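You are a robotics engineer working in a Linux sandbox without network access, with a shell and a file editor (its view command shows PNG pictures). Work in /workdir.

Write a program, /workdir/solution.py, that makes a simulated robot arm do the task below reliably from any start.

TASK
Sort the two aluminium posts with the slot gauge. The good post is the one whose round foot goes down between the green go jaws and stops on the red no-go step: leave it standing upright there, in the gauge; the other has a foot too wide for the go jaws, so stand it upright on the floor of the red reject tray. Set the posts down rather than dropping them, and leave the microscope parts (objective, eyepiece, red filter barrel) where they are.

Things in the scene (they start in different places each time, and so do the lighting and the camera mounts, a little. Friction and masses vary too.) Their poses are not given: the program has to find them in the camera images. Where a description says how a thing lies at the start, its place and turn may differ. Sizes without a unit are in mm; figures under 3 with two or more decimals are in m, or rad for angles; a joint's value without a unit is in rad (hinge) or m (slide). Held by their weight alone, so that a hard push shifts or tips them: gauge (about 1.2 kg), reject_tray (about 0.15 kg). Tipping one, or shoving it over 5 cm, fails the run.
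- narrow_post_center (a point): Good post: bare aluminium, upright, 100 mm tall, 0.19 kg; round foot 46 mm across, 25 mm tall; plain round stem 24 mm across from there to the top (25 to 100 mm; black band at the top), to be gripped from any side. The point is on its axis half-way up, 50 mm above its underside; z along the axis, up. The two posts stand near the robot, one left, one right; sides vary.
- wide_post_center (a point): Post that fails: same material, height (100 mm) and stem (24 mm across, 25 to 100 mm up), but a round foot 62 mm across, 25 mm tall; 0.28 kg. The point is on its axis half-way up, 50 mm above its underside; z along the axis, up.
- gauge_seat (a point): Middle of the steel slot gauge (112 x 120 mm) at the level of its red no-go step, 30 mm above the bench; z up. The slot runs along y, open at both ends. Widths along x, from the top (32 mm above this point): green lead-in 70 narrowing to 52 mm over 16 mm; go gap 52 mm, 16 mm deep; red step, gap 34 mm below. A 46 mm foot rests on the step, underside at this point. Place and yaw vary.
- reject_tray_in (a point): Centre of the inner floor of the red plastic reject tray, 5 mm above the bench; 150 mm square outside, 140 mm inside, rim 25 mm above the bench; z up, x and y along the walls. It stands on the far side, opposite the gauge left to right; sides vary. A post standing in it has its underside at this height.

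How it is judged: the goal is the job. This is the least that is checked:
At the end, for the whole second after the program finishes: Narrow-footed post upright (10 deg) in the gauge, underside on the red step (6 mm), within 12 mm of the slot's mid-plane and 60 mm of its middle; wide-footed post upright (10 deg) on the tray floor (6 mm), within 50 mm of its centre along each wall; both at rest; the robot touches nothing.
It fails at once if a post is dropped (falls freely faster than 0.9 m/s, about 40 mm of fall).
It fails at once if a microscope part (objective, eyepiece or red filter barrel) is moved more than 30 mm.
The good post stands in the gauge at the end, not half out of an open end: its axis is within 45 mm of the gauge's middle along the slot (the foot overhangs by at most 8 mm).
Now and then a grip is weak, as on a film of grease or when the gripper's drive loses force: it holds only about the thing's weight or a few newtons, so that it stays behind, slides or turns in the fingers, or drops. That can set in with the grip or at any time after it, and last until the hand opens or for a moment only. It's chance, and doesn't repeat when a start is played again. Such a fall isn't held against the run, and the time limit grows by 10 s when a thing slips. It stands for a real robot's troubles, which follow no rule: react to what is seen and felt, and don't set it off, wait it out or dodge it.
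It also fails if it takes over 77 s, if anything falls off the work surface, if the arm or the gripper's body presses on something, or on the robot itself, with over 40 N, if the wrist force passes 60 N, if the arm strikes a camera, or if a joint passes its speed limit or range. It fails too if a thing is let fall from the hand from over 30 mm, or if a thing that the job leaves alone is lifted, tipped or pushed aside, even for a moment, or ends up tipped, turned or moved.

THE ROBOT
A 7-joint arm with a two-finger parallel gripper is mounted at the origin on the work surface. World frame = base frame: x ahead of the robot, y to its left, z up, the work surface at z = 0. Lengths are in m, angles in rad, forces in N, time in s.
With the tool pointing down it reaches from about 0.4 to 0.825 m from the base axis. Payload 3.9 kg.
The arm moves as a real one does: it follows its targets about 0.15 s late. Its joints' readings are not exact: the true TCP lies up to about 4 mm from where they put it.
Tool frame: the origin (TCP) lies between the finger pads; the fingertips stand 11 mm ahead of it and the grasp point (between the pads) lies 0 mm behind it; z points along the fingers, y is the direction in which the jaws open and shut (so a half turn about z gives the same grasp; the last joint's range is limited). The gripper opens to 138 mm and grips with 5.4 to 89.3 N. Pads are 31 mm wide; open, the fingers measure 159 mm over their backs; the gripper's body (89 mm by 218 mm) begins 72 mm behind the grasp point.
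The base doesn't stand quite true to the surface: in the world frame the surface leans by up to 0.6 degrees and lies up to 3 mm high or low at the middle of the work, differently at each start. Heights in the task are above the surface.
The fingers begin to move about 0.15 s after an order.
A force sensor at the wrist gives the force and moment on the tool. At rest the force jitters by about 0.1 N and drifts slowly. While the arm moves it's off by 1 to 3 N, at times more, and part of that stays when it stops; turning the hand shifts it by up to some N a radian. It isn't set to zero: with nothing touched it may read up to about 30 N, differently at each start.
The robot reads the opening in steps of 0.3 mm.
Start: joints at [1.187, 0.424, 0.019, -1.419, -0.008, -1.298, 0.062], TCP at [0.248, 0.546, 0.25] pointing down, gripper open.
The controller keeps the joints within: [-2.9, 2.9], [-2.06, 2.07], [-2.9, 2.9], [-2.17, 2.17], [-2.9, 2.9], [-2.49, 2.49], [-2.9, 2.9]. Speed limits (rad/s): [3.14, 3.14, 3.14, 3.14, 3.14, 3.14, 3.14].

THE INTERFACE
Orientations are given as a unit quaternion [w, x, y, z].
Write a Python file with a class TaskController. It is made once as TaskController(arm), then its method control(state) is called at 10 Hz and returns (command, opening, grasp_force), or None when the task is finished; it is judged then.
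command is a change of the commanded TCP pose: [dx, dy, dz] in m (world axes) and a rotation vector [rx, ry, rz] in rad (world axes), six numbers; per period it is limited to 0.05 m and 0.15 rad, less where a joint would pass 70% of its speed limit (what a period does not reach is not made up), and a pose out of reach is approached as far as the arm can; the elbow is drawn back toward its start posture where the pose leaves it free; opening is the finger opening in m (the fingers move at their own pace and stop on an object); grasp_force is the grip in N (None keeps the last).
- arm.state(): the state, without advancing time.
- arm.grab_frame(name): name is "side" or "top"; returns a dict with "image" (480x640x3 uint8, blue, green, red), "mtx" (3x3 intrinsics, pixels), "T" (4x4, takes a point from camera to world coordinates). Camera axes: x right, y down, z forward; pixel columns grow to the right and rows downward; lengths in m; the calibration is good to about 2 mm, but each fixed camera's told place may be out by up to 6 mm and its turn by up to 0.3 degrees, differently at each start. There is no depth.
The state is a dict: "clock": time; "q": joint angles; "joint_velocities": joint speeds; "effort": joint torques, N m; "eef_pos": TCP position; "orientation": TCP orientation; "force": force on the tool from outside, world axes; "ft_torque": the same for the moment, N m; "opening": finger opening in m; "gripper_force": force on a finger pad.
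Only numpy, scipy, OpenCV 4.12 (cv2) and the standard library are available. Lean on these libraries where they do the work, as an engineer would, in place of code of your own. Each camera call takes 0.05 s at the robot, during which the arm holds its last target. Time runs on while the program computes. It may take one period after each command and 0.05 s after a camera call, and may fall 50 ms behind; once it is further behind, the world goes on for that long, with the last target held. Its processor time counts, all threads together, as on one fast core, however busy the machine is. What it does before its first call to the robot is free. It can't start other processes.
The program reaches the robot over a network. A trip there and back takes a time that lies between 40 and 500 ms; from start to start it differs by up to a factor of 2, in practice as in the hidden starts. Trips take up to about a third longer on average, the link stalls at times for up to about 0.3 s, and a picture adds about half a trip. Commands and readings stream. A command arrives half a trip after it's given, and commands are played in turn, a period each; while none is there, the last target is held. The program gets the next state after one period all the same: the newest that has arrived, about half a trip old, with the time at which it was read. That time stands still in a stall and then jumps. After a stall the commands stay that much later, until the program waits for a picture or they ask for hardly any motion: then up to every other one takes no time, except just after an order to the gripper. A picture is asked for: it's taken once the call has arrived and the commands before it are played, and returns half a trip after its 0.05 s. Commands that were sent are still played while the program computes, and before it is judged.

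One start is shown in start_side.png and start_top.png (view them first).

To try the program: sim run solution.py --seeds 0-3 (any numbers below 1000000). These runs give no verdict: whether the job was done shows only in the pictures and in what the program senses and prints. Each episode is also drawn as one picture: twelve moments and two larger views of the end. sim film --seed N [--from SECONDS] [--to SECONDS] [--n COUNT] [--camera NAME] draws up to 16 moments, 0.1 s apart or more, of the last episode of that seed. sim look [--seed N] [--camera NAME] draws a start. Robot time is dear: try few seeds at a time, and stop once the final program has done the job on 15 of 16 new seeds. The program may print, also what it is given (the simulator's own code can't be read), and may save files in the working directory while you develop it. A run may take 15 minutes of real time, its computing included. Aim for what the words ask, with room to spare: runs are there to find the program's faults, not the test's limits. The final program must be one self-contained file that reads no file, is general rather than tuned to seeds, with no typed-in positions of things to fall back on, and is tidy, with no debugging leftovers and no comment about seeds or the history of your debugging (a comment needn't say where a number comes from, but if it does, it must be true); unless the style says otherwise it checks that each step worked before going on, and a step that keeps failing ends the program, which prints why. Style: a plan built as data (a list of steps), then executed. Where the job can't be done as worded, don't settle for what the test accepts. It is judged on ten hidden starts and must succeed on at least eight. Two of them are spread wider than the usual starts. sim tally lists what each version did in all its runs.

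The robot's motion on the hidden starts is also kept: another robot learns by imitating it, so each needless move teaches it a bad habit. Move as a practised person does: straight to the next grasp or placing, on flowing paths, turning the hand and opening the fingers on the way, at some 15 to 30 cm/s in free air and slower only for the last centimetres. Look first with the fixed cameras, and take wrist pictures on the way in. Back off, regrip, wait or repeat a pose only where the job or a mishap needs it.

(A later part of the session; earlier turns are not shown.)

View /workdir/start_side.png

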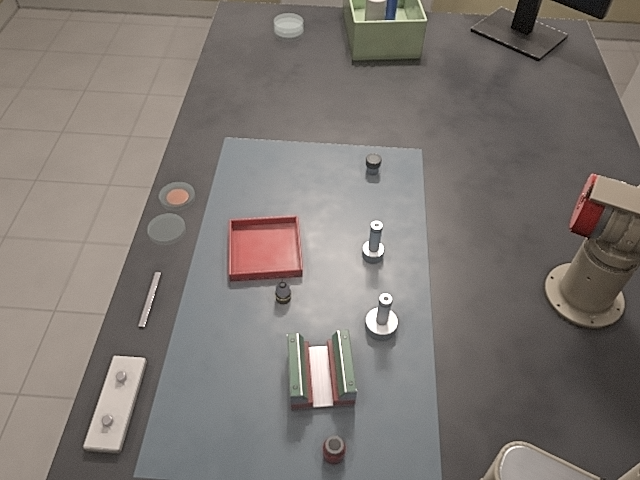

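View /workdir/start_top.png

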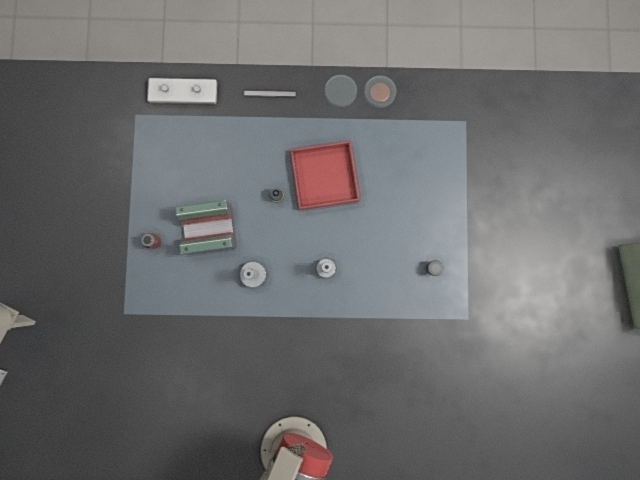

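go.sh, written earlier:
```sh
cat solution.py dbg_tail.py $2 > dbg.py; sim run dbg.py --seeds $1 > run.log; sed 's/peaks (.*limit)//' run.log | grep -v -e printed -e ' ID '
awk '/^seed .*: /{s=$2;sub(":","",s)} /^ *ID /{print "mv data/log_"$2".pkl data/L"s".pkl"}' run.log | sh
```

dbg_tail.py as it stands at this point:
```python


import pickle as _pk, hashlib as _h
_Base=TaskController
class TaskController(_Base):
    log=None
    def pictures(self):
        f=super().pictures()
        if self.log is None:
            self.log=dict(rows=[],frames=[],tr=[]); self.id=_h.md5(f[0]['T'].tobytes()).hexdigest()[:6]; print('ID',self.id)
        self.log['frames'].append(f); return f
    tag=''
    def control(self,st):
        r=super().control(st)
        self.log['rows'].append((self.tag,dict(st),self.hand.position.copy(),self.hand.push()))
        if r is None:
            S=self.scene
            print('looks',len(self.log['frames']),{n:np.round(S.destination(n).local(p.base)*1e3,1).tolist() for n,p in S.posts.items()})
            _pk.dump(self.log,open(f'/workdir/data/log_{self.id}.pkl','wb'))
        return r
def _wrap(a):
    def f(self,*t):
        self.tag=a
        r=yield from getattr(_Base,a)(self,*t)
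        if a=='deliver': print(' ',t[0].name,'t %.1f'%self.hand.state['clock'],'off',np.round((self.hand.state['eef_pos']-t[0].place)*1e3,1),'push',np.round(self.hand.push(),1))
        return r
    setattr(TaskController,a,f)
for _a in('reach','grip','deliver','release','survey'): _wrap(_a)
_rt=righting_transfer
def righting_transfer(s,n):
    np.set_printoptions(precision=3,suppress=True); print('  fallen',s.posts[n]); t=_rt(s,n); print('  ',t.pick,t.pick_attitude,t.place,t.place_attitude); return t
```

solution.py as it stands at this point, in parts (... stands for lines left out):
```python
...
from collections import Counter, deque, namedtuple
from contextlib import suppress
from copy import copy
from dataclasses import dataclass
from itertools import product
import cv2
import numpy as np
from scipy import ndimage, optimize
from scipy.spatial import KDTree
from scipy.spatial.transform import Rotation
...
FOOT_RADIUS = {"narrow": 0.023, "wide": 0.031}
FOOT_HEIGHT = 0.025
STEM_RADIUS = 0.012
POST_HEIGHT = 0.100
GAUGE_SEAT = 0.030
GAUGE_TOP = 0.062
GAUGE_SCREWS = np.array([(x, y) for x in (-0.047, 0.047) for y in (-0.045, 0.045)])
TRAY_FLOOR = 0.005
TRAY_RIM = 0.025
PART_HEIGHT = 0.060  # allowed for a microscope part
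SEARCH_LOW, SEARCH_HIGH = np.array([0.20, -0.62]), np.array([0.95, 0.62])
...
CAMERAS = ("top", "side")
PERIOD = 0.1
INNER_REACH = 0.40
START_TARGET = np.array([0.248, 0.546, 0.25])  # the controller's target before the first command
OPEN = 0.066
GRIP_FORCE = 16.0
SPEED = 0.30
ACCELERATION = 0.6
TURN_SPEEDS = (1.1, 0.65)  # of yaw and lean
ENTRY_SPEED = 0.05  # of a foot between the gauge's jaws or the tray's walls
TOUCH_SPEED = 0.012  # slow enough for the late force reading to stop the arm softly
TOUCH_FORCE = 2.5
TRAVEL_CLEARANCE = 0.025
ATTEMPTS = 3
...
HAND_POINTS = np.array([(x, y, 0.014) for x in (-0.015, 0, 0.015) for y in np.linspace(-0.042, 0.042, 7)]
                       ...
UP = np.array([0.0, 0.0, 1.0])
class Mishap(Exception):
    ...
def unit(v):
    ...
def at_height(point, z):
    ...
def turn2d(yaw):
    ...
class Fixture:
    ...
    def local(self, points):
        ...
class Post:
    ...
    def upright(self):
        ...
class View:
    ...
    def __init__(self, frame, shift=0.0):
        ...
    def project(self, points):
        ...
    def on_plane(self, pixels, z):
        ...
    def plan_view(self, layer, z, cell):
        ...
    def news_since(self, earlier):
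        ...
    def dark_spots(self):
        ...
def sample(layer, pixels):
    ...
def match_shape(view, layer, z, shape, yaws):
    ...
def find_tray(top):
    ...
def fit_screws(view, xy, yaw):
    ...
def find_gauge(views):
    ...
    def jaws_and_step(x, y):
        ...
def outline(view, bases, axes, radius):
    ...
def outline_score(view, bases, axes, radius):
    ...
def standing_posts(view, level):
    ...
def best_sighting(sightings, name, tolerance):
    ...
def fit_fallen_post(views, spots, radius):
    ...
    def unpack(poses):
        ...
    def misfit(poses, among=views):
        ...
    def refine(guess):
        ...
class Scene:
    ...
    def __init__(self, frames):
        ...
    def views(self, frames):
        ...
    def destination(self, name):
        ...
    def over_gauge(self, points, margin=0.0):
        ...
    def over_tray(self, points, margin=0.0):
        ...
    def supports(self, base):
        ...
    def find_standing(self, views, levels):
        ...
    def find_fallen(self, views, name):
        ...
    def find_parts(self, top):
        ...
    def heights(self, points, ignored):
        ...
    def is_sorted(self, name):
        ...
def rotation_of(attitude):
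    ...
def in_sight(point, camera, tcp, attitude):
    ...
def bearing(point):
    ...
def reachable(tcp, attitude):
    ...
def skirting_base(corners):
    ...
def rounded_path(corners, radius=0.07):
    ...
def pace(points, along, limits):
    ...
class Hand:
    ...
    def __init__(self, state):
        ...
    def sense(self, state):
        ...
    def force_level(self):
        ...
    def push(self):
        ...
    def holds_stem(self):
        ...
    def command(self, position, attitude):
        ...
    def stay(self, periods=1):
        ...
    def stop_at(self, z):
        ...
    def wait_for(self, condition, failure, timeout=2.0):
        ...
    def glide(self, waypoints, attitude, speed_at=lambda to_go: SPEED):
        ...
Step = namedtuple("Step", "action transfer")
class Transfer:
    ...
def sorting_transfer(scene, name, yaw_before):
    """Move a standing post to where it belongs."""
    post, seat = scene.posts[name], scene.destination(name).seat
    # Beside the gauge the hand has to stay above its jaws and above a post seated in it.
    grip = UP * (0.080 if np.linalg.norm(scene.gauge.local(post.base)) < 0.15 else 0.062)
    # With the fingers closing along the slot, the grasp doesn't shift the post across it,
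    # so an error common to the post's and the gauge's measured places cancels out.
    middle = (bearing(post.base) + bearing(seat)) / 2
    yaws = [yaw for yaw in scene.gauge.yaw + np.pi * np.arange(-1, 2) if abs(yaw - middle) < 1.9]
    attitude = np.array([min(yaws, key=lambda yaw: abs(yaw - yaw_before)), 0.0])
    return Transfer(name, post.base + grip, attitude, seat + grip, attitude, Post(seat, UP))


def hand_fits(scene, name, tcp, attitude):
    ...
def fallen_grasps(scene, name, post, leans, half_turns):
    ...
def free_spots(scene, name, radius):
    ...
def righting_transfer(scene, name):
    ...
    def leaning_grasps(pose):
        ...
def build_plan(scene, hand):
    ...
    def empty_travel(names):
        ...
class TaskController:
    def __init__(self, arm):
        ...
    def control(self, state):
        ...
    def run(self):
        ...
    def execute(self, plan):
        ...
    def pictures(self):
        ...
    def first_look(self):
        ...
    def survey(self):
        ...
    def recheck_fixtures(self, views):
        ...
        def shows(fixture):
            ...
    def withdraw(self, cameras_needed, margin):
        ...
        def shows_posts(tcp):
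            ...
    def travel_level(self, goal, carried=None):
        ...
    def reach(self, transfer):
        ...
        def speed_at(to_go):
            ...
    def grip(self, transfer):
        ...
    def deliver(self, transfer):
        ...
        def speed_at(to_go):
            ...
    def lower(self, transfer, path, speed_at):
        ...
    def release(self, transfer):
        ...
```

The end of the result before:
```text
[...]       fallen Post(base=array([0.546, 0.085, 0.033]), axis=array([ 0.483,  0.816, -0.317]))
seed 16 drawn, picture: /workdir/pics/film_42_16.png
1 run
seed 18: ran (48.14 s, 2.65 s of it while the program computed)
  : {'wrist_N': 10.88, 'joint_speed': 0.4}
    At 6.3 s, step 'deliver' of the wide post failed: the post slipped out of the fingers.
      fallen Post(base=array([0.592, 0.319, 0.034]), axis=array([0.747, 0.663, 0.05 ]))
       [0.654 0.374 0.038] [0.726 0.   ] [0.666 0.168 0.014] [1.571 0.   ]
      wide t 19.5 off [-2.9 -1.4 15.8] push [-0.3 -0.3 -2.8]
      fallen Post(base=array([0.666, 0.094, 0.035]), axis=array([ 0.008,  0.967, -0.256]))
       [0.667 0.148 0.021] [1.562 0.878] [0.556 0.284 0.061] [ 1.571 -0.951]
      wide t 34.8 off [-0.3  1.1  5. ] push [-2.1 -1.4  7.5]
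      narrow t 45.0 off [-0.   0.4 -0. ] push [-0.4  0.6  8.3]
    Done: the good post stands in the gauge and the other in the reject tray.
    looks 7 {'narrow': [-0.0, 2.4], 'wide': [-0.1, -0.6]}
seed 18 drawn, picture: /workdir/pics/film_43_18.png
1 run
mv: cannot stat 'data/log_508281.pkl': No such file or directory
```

```bash
cd /workdir; sed -i "s/print('  ',t.pick,/t and print('  ',t.pick,/" dbg_tail.py; sh go.sh 16 inj.py; sed -n '1,50p;275,400p' solution.py; awk 'length>120' solution.py; python3 -m pyflakes solution.py
```

```text
seed 16: ran (39.61 s, 2.59 s of it while the program computed)
  : {'wrist_N': 15.73, 'joint_speed': 0.37}
    At 6.0 s, step 'deliver' of the wide post failed: the post slipped out of the fingers.
      fallen Post(base=array([0.545, 0.09 , 0.034]), axis=array([ 0.498,  0.798, -0.34 ]))
      narrow t 18.7 off [-0.1  0.3  1.8] push [-0.   0.6 10. ]
      fallen Post(base=array([0.548, 0.086, 0.034]), axis=array([ 0.517,  0.812, -0.271]))
       [0.577 0.132 0.019] [1.004 0.886] [0.7   0.096 0.061] [ 1.047 -0.959]
      wide t 34.6 off [ 0.2  1.6 -4.2] push [-1.5 -0.1  7.5]
    Done: the good post stands in the gauge and the other in the reject tray.
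    looks 6 {'narrow': [-1.0, -9.0], 'wide': [1.5, -3.8]}
seed 16 drawn, picture: /workdir/pics/film_44_16.png
1 run
"""Sort two posts: the narrow-footed one into the slot gauge, the other into the reject tray.

The two fixed cameras locate everything, a plan is built as a list of steps, and the steps are
run one by one. Each step checks its result; after a mishap the scene is surveyed again and a
new plan is built from what is seen. Units are m, rad, N and s.
"""
from collections import Counter, deque, namedtuple
from contextlib import suppress
from copy import copy
from dataclasses import dataclass
from itertools import product

import cv2
import numpy as np
from scipy import ndimage, optimize
from scipy.spatial import KDTree
from scipy.spatial.transform import Rotation

cv2.setNumThreads(1)

# The things.
FOOT_RADIUS = {"narrow": 0.023, "wide": 0.031}
FOOT_HEIGHT = 0.025
STEM_RADIUS = 0.012
POST_HEIGHT = 0.100
GAUGE_SEAT = 0.030
GAUGE_TOP = 0.062
GAUGE_SCREWS = np.array([(x, y) for x in (-0.047, 0.047) for y in (-0.045, 0.045)])
TRAY_FLOOR = 0.005
TRAY_RIM = 0.025
PART_HEIGHT = 0.060  # allowed for a microscope part
SEARCH_LOW, SEARCH_HIGH = np.array([0.20, -0.62]), np.array([0.95, 0.62])

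# The robot.
CAMERAS = ("top", "side")
PERIOD = 0.1
INNER_REACH = 0.40
START_TARGET = np.array([0.248, 0.546, 0.25])  # the controller's target before the first command
OPEN = 0.066
GRIP_FORCE = 16.0
SPEED = 0.30
ACCELERATION = 0.6
TURN_SPEEDS = (1.1, 0.65)  # of yaw and lean
ENTRY_SPEED = 0.05  # of a foot between the gauge's jaws or the tray's walls
TOUCH_SPEED = 0.012  # slow enough for the late force reading to stop the arm softly
TOUCH_FORCE = 2.5
TRAVEL_CLEARANCE = 0.025
ATTEMPTS = 3
# Points in the tool frame that must stay clear: fingertips, the body's underside, its camera bracket.
HAND_POINTS = np.array([(x, y, 0.014) for x in (-0.015, 0, 0.015) for y in np.linspace(-0.042, 0.042, 7)]
                                               popsize=10, maxiter=40, vectorized=True, updating="deferred",
                                               polish=False)

    # The top view gives the middle's line of sight and the heading; both views give height and pitch.
    flat = np.array([(x, y, 0.025, heading, -0.1) for x, y in spots for heading in np.arange(24) * np.pi / 12])
    if not len(flat):
        return None
    costs = np.concatenate([misfit(part.T, views[:1]) for part in np.array_split(flat, len(flat) // 500 + 1)])
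    guesses = np.array([(*views[0].on_plane(views[0].project(pose[:3]), z), pose[3], pitch)
                        for pose in flat[np.argsort(costs)[:40]]
                        for z in np.arange(0.015, 0.115, 0.008) for pitch in np.arange(-0.45, 1.6, 0.25)])
    best = min(map(refine, guesses[np.argsort(misfit(guesses.T))[:5]]), key=lambda fit: fit.fun)
    bases, axes = unpack(best.x[:, None])
    return Post(bases[0], axes[0]) if best.fun < -0.45 else None


class Scene:
    """What is known of the gauge, the tray and the posts."""

    def __init__(self, frames):
        # Each camera's told place is a little off: shift both so that they agree on the posts.
        sightings = [standing_posts(View(frame), 0.0) for frame in frames]
        seen = [best_sighting(sightings, name, 0.030) for name in FOOT_RADIUS]
        shifts = [np.mean(bases, axis=0) - bases for bases in seen if len(bases) == 2]
        self.shifts = np.mean(shifts or [np.zeros((2, 3))], axis=0)

        views = self.views(frames)
        self.gauge = find_gauge(views)
        self.tray = find_tray(views[0])
        self.posts = self.find_standing(views, [0.0])
        if len(self.posts) < 2:
            raise Mishap("the two posts are not both to be seen")
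        self.first_views = views
        self.parts = self.find_parts(views[0])

    def views(self, frames):
        return [View(frame, shift) for frame, shift in zip(frames, self.shifts)]

    def destination(self, name):
        return self.gauge if name == "narrow" else self.tray

    def over_gauge(self, points, margin=0.0):
        return np.abs(self.gauge.local(points)).max(axis=-1) < 0.060 + margin

    def over_tray(self, points, margin=0.0):
        return np.abs(self.tray.local(points)).max(axis=-1) < 0.070 + margin

    def supports(self, base):
        """Whether there is something to stand on at this place and height."""
        if self.over_gauge(base):
            return abs(base[2] - GAUGE_SEAT) < 0.002 and abs(self.gauge.local(base)[0]) < 0.010
        return abs(base[2] - TRAY_FLOOR * self.over_tray(base)) < 0.002

    def find_standing(self, views, levels):
        sightings = [[sighting for level in levels for sighting in standing_posts(view, level)
                      if self.supports(sighting[2])] for view in views]
        seen = {name: best_sighting(sightings, name, 0.012) for name in FOOT_RADIUS}
        return {name: Post(np.mean(bases, axis=0), UP) for name, bases in seen.items() if bases}

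    def find_fallen(self, views, name):
        """Seek a post among the new edges in the views, nearest to where it was last known to be."""
        views = [view.news_since(first) for view, first in zip(views, self.first_views)]
        busy = cv2.GaussianBlur(np.linalg.norm(views[0].gradient, axis=2), (0, 0), 3)
        spots = SEARCH_LOW + 0.006 * np.argwhere(views[0].plan_view(busy, 0.025, 0.006).T > 6)
        nearest = np.argsort(np.linalg.norm(spots - self.posts[name].base[:2], axis=1))[:500]
        return fit_fallen_post(views, spots[nearest], FOOT_RADIUS[name])

    def find_parts(self, top):
        """A tree of the xy points covered by small dark things: the microscope parts, and some shadows."""
        blue = top.plan_view(top.image[..., 0], PART_HEIGHT / 2, 0.004).astype(np.uint8)
        dark = ndimage.binary_fill_holes(ndimage.binary_closing(blue < 0.75 * cv2.medianBlur(blue, 31)))
        points = SEARCH_LOW + 0.004 * np.dstack(np.indices(dark.shape)[::-1])
        dark &= ~self.over_gauge(points, 0.012) & ~self.over_tray(points, 0.015)
        for post in self.posts.values():
            dark &= np.linalg.norm(points - post.base[:2], axis=-1) > 0.05
        return KDTree(points[ndimage.binary_opening(dark, iterations=2)])

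    def heights(self, points, ignored):
        """The height of whatever stands under or just beside each point, but for one post."""
        layers = [GAUGE_TOP * self.over_gauge(points, 0.008),
                  TRAY_FLOOR * self.over_tray(points),
                  TRAY_RIM * (self.over_tray(points, 0.010) & ~self.over_tray(points, -0.005)),
                  PART_HEIGHT * (self.parts.query(points[:, :2])[0] < 0.012)]
        layers += [(post.base[2] + POST_HEIGHT) * (np.linalg.norm(points[:, :2] - post.base[:2], axis=1) < 0.05)
                   for name, post in self.posts.items() if name != ignored]
        return np.max(layers, axis=0)

    def is_sorted(self, name):
        post, fixture = self.posts[name], self.destination(name)
        leeway = (0.010, 0.030) if name == "narrow" else (0.042, 0.042)
        return (post.upright and abs(post.base[2] - fixture.seat[2]) < 0.005
                and np.all(np.abs(fixture.local(post.base)) < leeway))


# ---------------------------------------------------------------------------------- moving

def rotation_of(attitude):
    """The tool's rotation for (yaw, lean): pointing down, its back leaning towards its x axis."""
    yaw, lean = attitude
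    return Rotation.from_euler("xyz", [np.pi, lean, yaw])


def in_sight(point, camera, tcp, attitude):
    """Whether a camera sees a point past the arm, taken as a chain of balls."""
    body = tcp + rotation_of(attitude).apply([(0, y, -0.12) for y in (-0.08, -0.03, 0.03, 0.08)] + [(0, 0, -0.03)])
    forearm = np.linspace(tcp + 0.30 * UP, at_height(0.4 * tcp, 0.8), 6)
    radii = [0.06] * 4 + [0.04] + [0.11] * 6
    gaps = np.linalg.norm(np.cross(np.vstack([body, forearm]) - point, unit(camera - point)), axis=1)
    return np.all(gaps - radii > 0.015)


def bearing(point):
    return np.arctan2(point[1], point[0])


def reachable(tcp, attitude):
    """A rough test that the wrist is within reach, is not stretched straight and can turn far enough."""
    x, y, z = rotation_of(attitude).as_matrix().T
    wrist = tcp - 0.30 * z
    forearm = unit(at_height(unit(wrist[:2]), -0.8))
    return (0.38 + 0.08 * abs(attitude[1]) < np.hypot(*wrist[:2]) < 0.83 and forearm @ z < 0.9
            and abs(np.arctan2(forearm @ y, forearm @ x)) < 2.4 and abs(attitude[0] - bearing(tcp)) < 2.4)


def skirting_base(corners):
    """The corners of a path, with one added on any leg that cuts inside the arm's reach."""
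```

```bash
cd /workdir; sed -i 's/abs(yaw - middle) < 1.9/abs(yaw - middle) < 1.6/' solution.py; sim run solution.py --seeds 100-107 | sed 's/peaks (.*limit)//' | grep -v printed
```

```text
seed 100: ran (17.96 s, 0.23 s of it while the program computed)
  : {'wrist_N': 19.25, 'joint_speed': 0.26}
    Done: the good post stands in the gauge and the other in the reject tray.
seed 101: ran (17.04 s, 0.17 s of it while the program computed)
  : {'wrist_N': 15.68, 'joint_speed': 0.26}
    Done: the good post stands in the gauge and the other in the reject tray.
seed 102: ran (17.69 s, 0.22 s of it while the program computed)
  : {'wrist_N': 16.23, 'joint_speed': 0.27}
    Done: the good post stands in the gauge and the other in the reject tray.
seed 103: ran (20.01 s, 0.24 s of it while the program computed)
  : {'wrist_N': 18.36, 'joint_speed': 0.23}
    Done: the good post stands in the gauge and the other in the reject tray.
seed 104: ran (16.98 s, 0.22 s of it while the program computed)
  : {'wrist_N': 23.96, 'joint_speed': 0.23}
    Done: the good post stands in the gauge and the other in the reject tray.
seed 105: ran (19.35 s, 0.23 s of it while the program computed)
  : {'wrist_N': 19.99, 'joint_speed': 0.25}
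    Done: the good post stands in the gauge and the other in the reject tray.
seed 106: ran (16.62 s, 0.28 s of it while the program computed)
  : {'wrist_N': 18.29, 'joint_speed': 0.23}
    Done: the good post stands in the gauge and the other in the reject tray.
seed 107: ran (18.24 s, 0.24 s of it while the program computed)
  : {'wrist_N': 21.28, 'joint_speed': 0.22}
    Done: the good post stands in the gauge and the other in the reject tray.
seed 100 drawn, picture: /workdir/pics/film_52_100.png
seed 101 drawn, picture: /workdir/pics/film_52_101.png
seed 102 drawn, picture: /workdir/pics/film_52_102.png
seed 103 drawn, picture: /workdir/pics/film_52_103.png
seed 104 drawn, picture: /workdir/pics/film_52_104.png
seed 105 drawn, picture: /workdir/pics/film_52_105.png
seed 106 drawn, picture: /workdir/pics/film_52_106.png
seed 107 drawn, picture: /workdir/pics/film_52_107.png
8 run
```

```bash
cd /workdir; sim run solution.py --seeds 108-115 | sed 's/peaks (.*limit)//' | grep -v -e printed -e drawn; sim tally; python3 - <<'E'
import cv2,glob,numpy as np
o=[cv2.imread(glob.glob(f'pics/film_*_{i}.png')[0])[760:1125,690:1090] for i in range(100,116)]
cv2.imwrite('a.png',cv2.resize(np.vstack([np.hstack(o[i*4:i*4+4]) for i in range(4)]),None,fx=1.2,fy=1.2,interpolation=cv2.INTER_CUBIC))
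E
```

View /workdir/a.png

```text
seed 108: ran (17.26 s, 0.23 s of it while the program computed)
  : {'wrist_N': 13.14, 'joint_speed': 0.24}
    Done: the good post stands in the gauge and the other in the reject tray.
seed 109: ran (19.32 s, 0.24 s of it while the program computed)
  : {'wrist_N': 21.5, 'joint_speed': 0.27}
    Done: the good post stands in the gauge and the other in the reject tray.
seed 110: ran (17.79 s, 0.2 s of it while the program computed)
  : {'wrist_N': 23.78, 'joint_speed': 0.18}
    Done: the good post stands in the gauge and the other in the reject tray.
seed 111: ran (17.67 s, 0.22 s of it while the program computed)
  : {'wrist_N': 13.66, 'joint_speed': 0.24}
    Done: the good post stands in the gauge and the other in the reject tray.
seed 112: ran (18.24 s, 0.27 s of it while the program computed)
  : {'wrist_N': 21.47, 'joint_speed': 0.27}
    Done: the good post stands in the gauge and the other in the reject tray.
seed 113: ran (17.53 s, 0.21 s of it while the program computed)
  : {'wrist_N': 13.63, 'joint_speed': 0.2}
    Done: the good post stands in the gauge and the other in the reject tray.
seed 114: ran (17.69 s, 0.23 s of it while the program computed)
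  : {'wrist_N': 22.65, 'joint_speed': 0.25}
    Done: the good post stands in the gauge and the other in the reject tray.
seed 115: ran (17.65 s, 0.14 s of it while the program computed)
  : {'wrist_N': 22.87, 'joint_speed': 0.23}
    Done: the good post stands in the gauge and the other in the reject tray.
8 run
version 1, grab.py: 16 runs, on seeds 0-15; peak wrist force 1 N, highest fall 0 mm, largest shift of a thing to be left alone 0 mm
version 2, mv.py: 1 runs, on seeds 1; peak wrist force 25 N, highest fall 0 mm, largest shift of a thing to be left alone 0 mm
version 3, dbg.py: 11 runs, on seeds 0-10; peak wrist force 28 N, highest fall 0 mm, largest shift of a thing to be left alone 0 mm
version 4, dbg.py: 4 runs, on seeds 11-14; peak wrist force 22 N, highest fall 82 mm, largest shift of a thing to be left alone 0 mm
version 5, dbg.py: 2 runs, on seeds 11,14; peak wrist force 31 N, highest fall 63 mm, largest shift of a thing to be left alone 0 mm
version 6, dbg.py: 2 runs, on seeds 0-1; peak wrist force 16 N, highest fall 0 mm, largest shift of a thing to be left alone 0 mm
version 7, dbg.py: 5 runs, on seeds 11,15-18; peak wrist force 14 N, highest fall 89 mm, largest shift of a thing to be left alone 0 mm
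version 8, dbg.py: 2 runs, on seeds 16,18; peak wrist force 11 N, highest fall 73 mm, largest shift of a thing to be left alone 0 mm
version 9, dbg.py: 1 runs, on seeds 16; peak wrist force 16 N, highest fall 38 mm, largest shift of a thing to be left alone 0 mm
version 10, solution.py as it stands: 16 runs, on seeds 100-115; peak wrist force 24 N, highest fall 0 mm, largest shift of a thing to be left alone 0 mm
```

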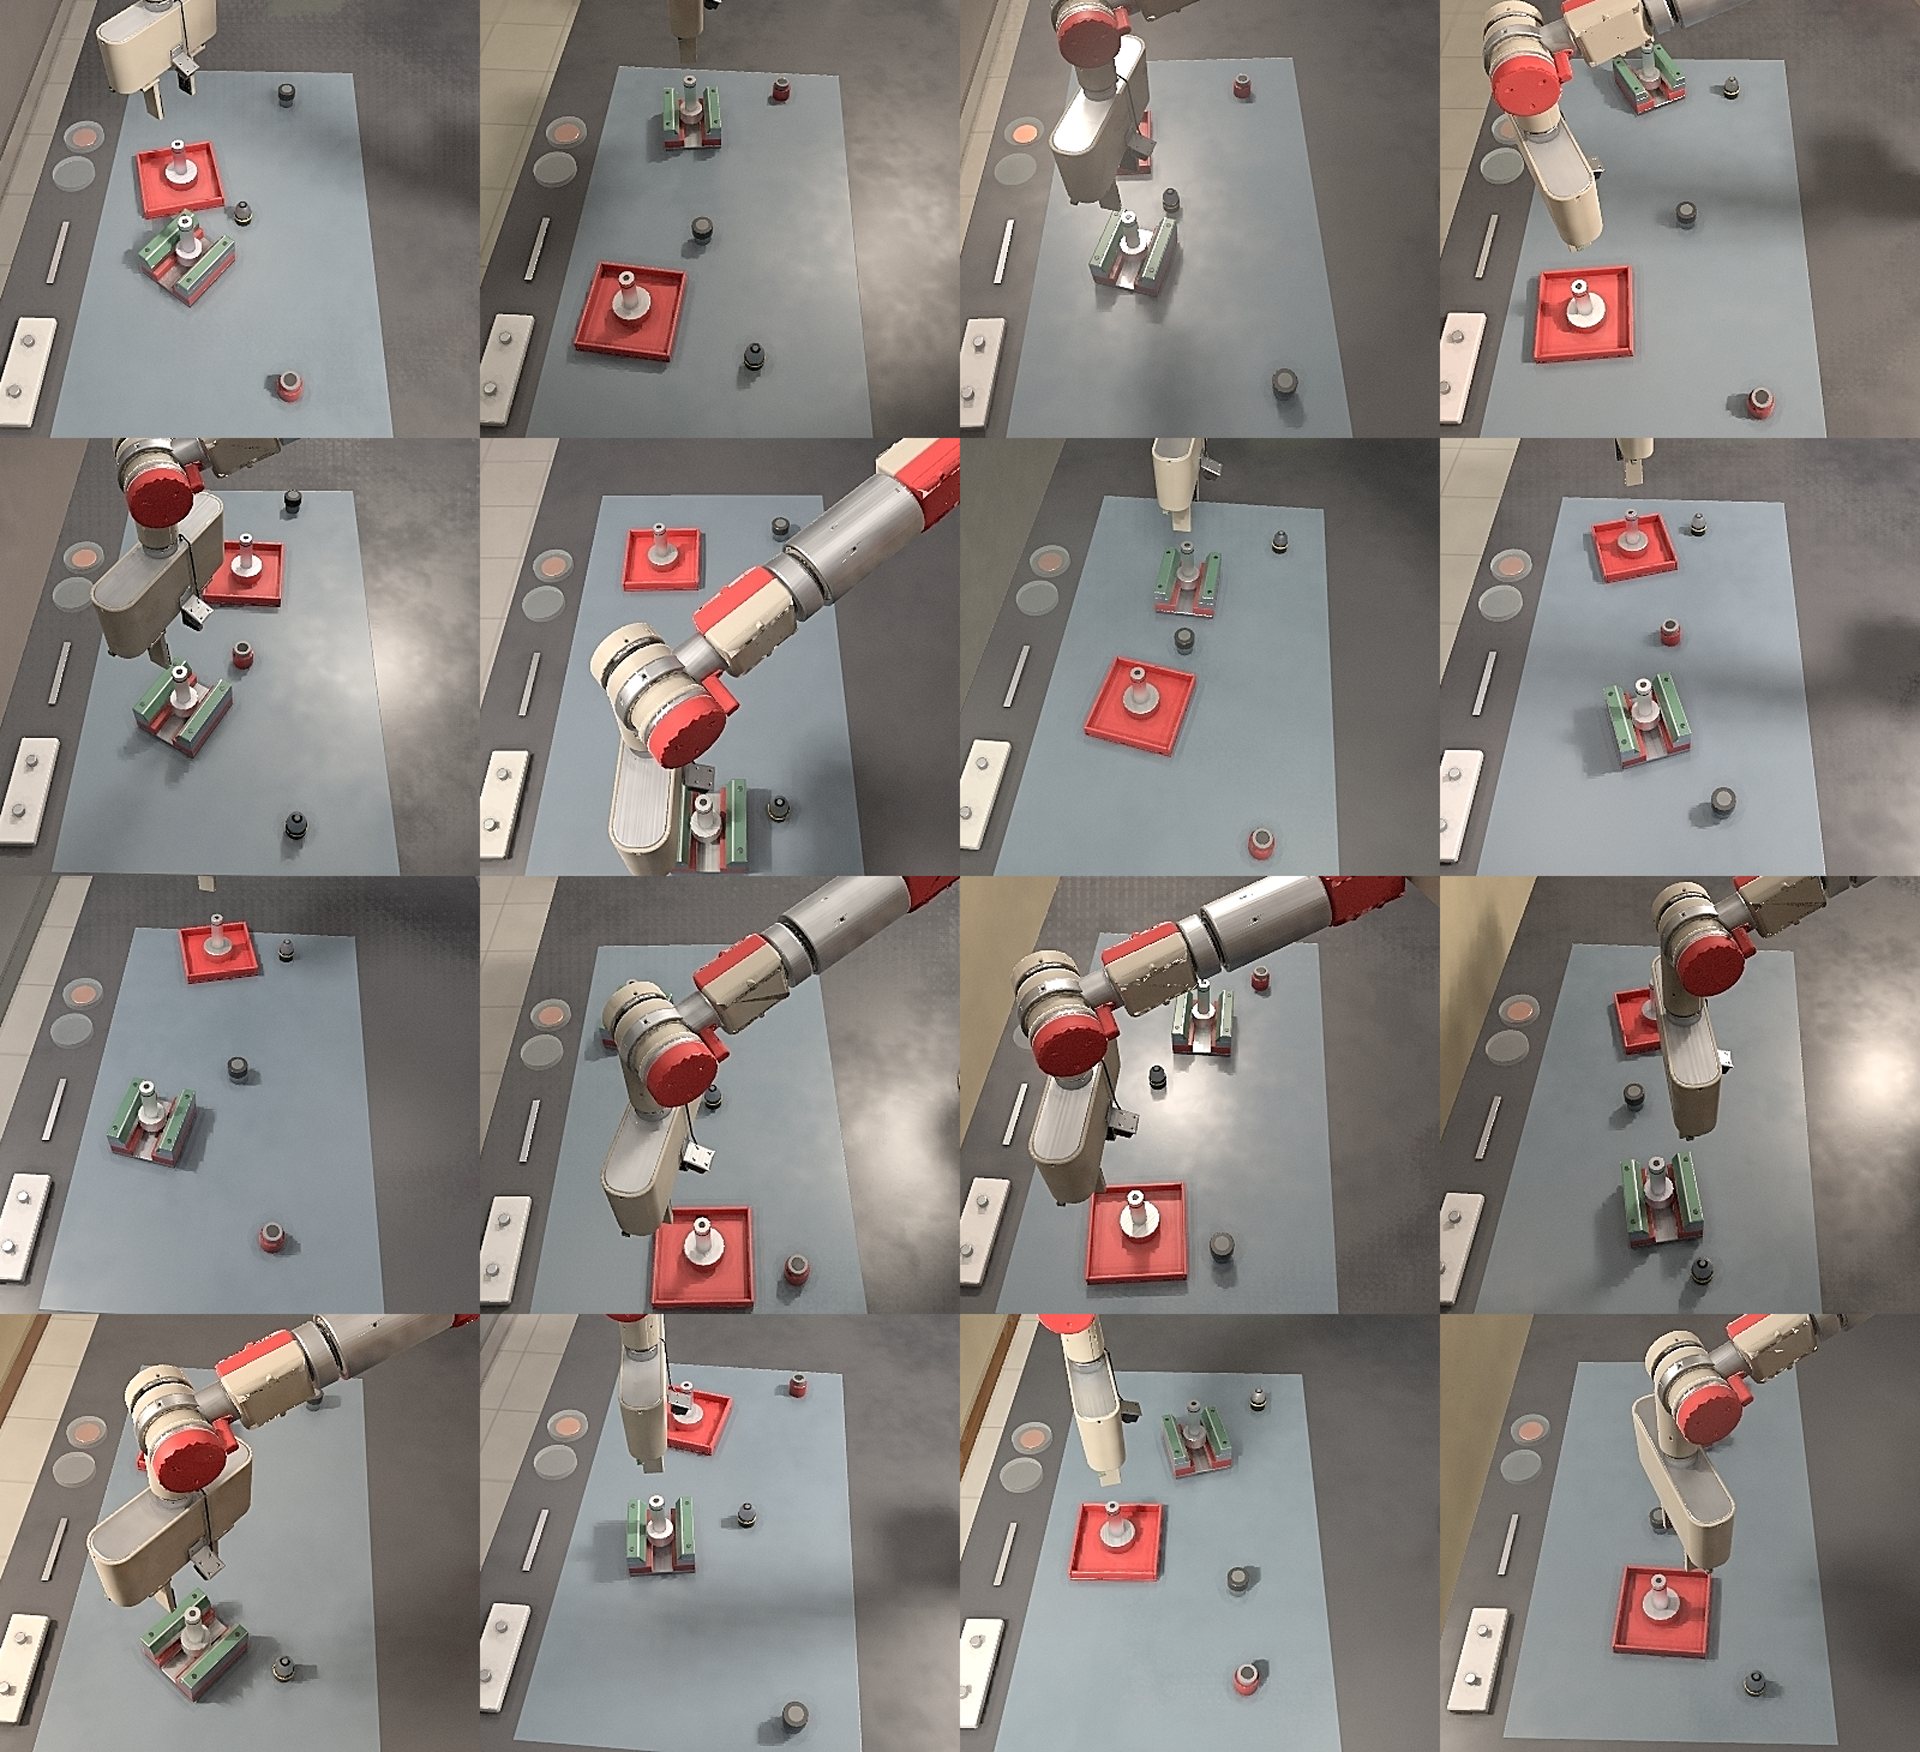

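```bash
cd /workdir; python3 - <<'E'
import cv2,glob,numpy as np
o=[cv2.imread(glob.glob(f'pics/film_*_{i}.png')[0])[760:1010,100:470] for i in (102,109,111,112,115,113)]
cv2.imwrite('pics/ends_top.png',cv2.resize(np.vstack([np.hstack(o[:3]),np.hstack(o[3:])]),None,fx=1.7,fy=1.7,interpolation=cv2.INTER_CUBIC))
E
mkdir dev; for f in *; do case $f in solution.py|start_*|pics|dev) ;; *) mv $f dev/;; esac; done; ls; grep -n -i -e seed -e 'open(' -e 'print(' solution.py
```

View /workdir/pics/ends_top.png

```text
dev
pics
solution.py
start_side.png
start_top.png
274:        return optimize.differential_evolution(misfit, list(zip(guess - span, guess + span)), x0=guess, seed=0,
638:            print("Done: the good post stands in the gauge and the other in the reject tray.")
640:            print(f"Stopped: {reason}.")
649:                print(f"At {self.hand.state['clock']:.1f} s, {label} failed: {reason}.")
759:            print(f"At {hand.state['clock']:.1f} s, the grip on the {transfer.name} post is weak: gripping again.")
```

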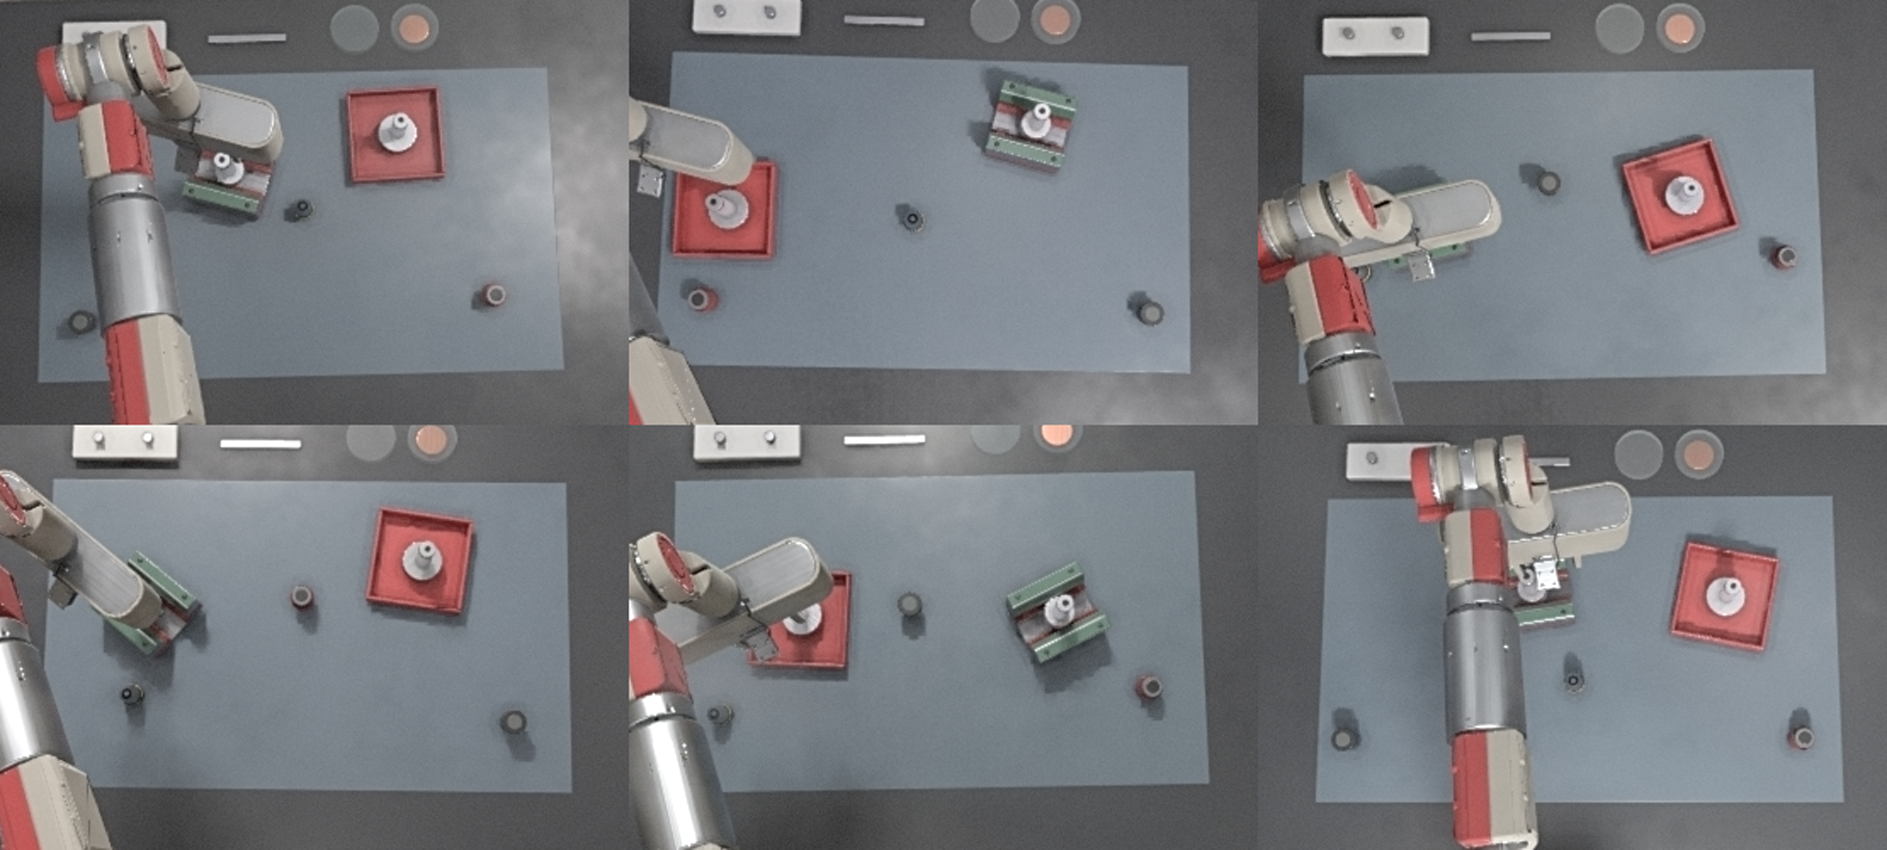

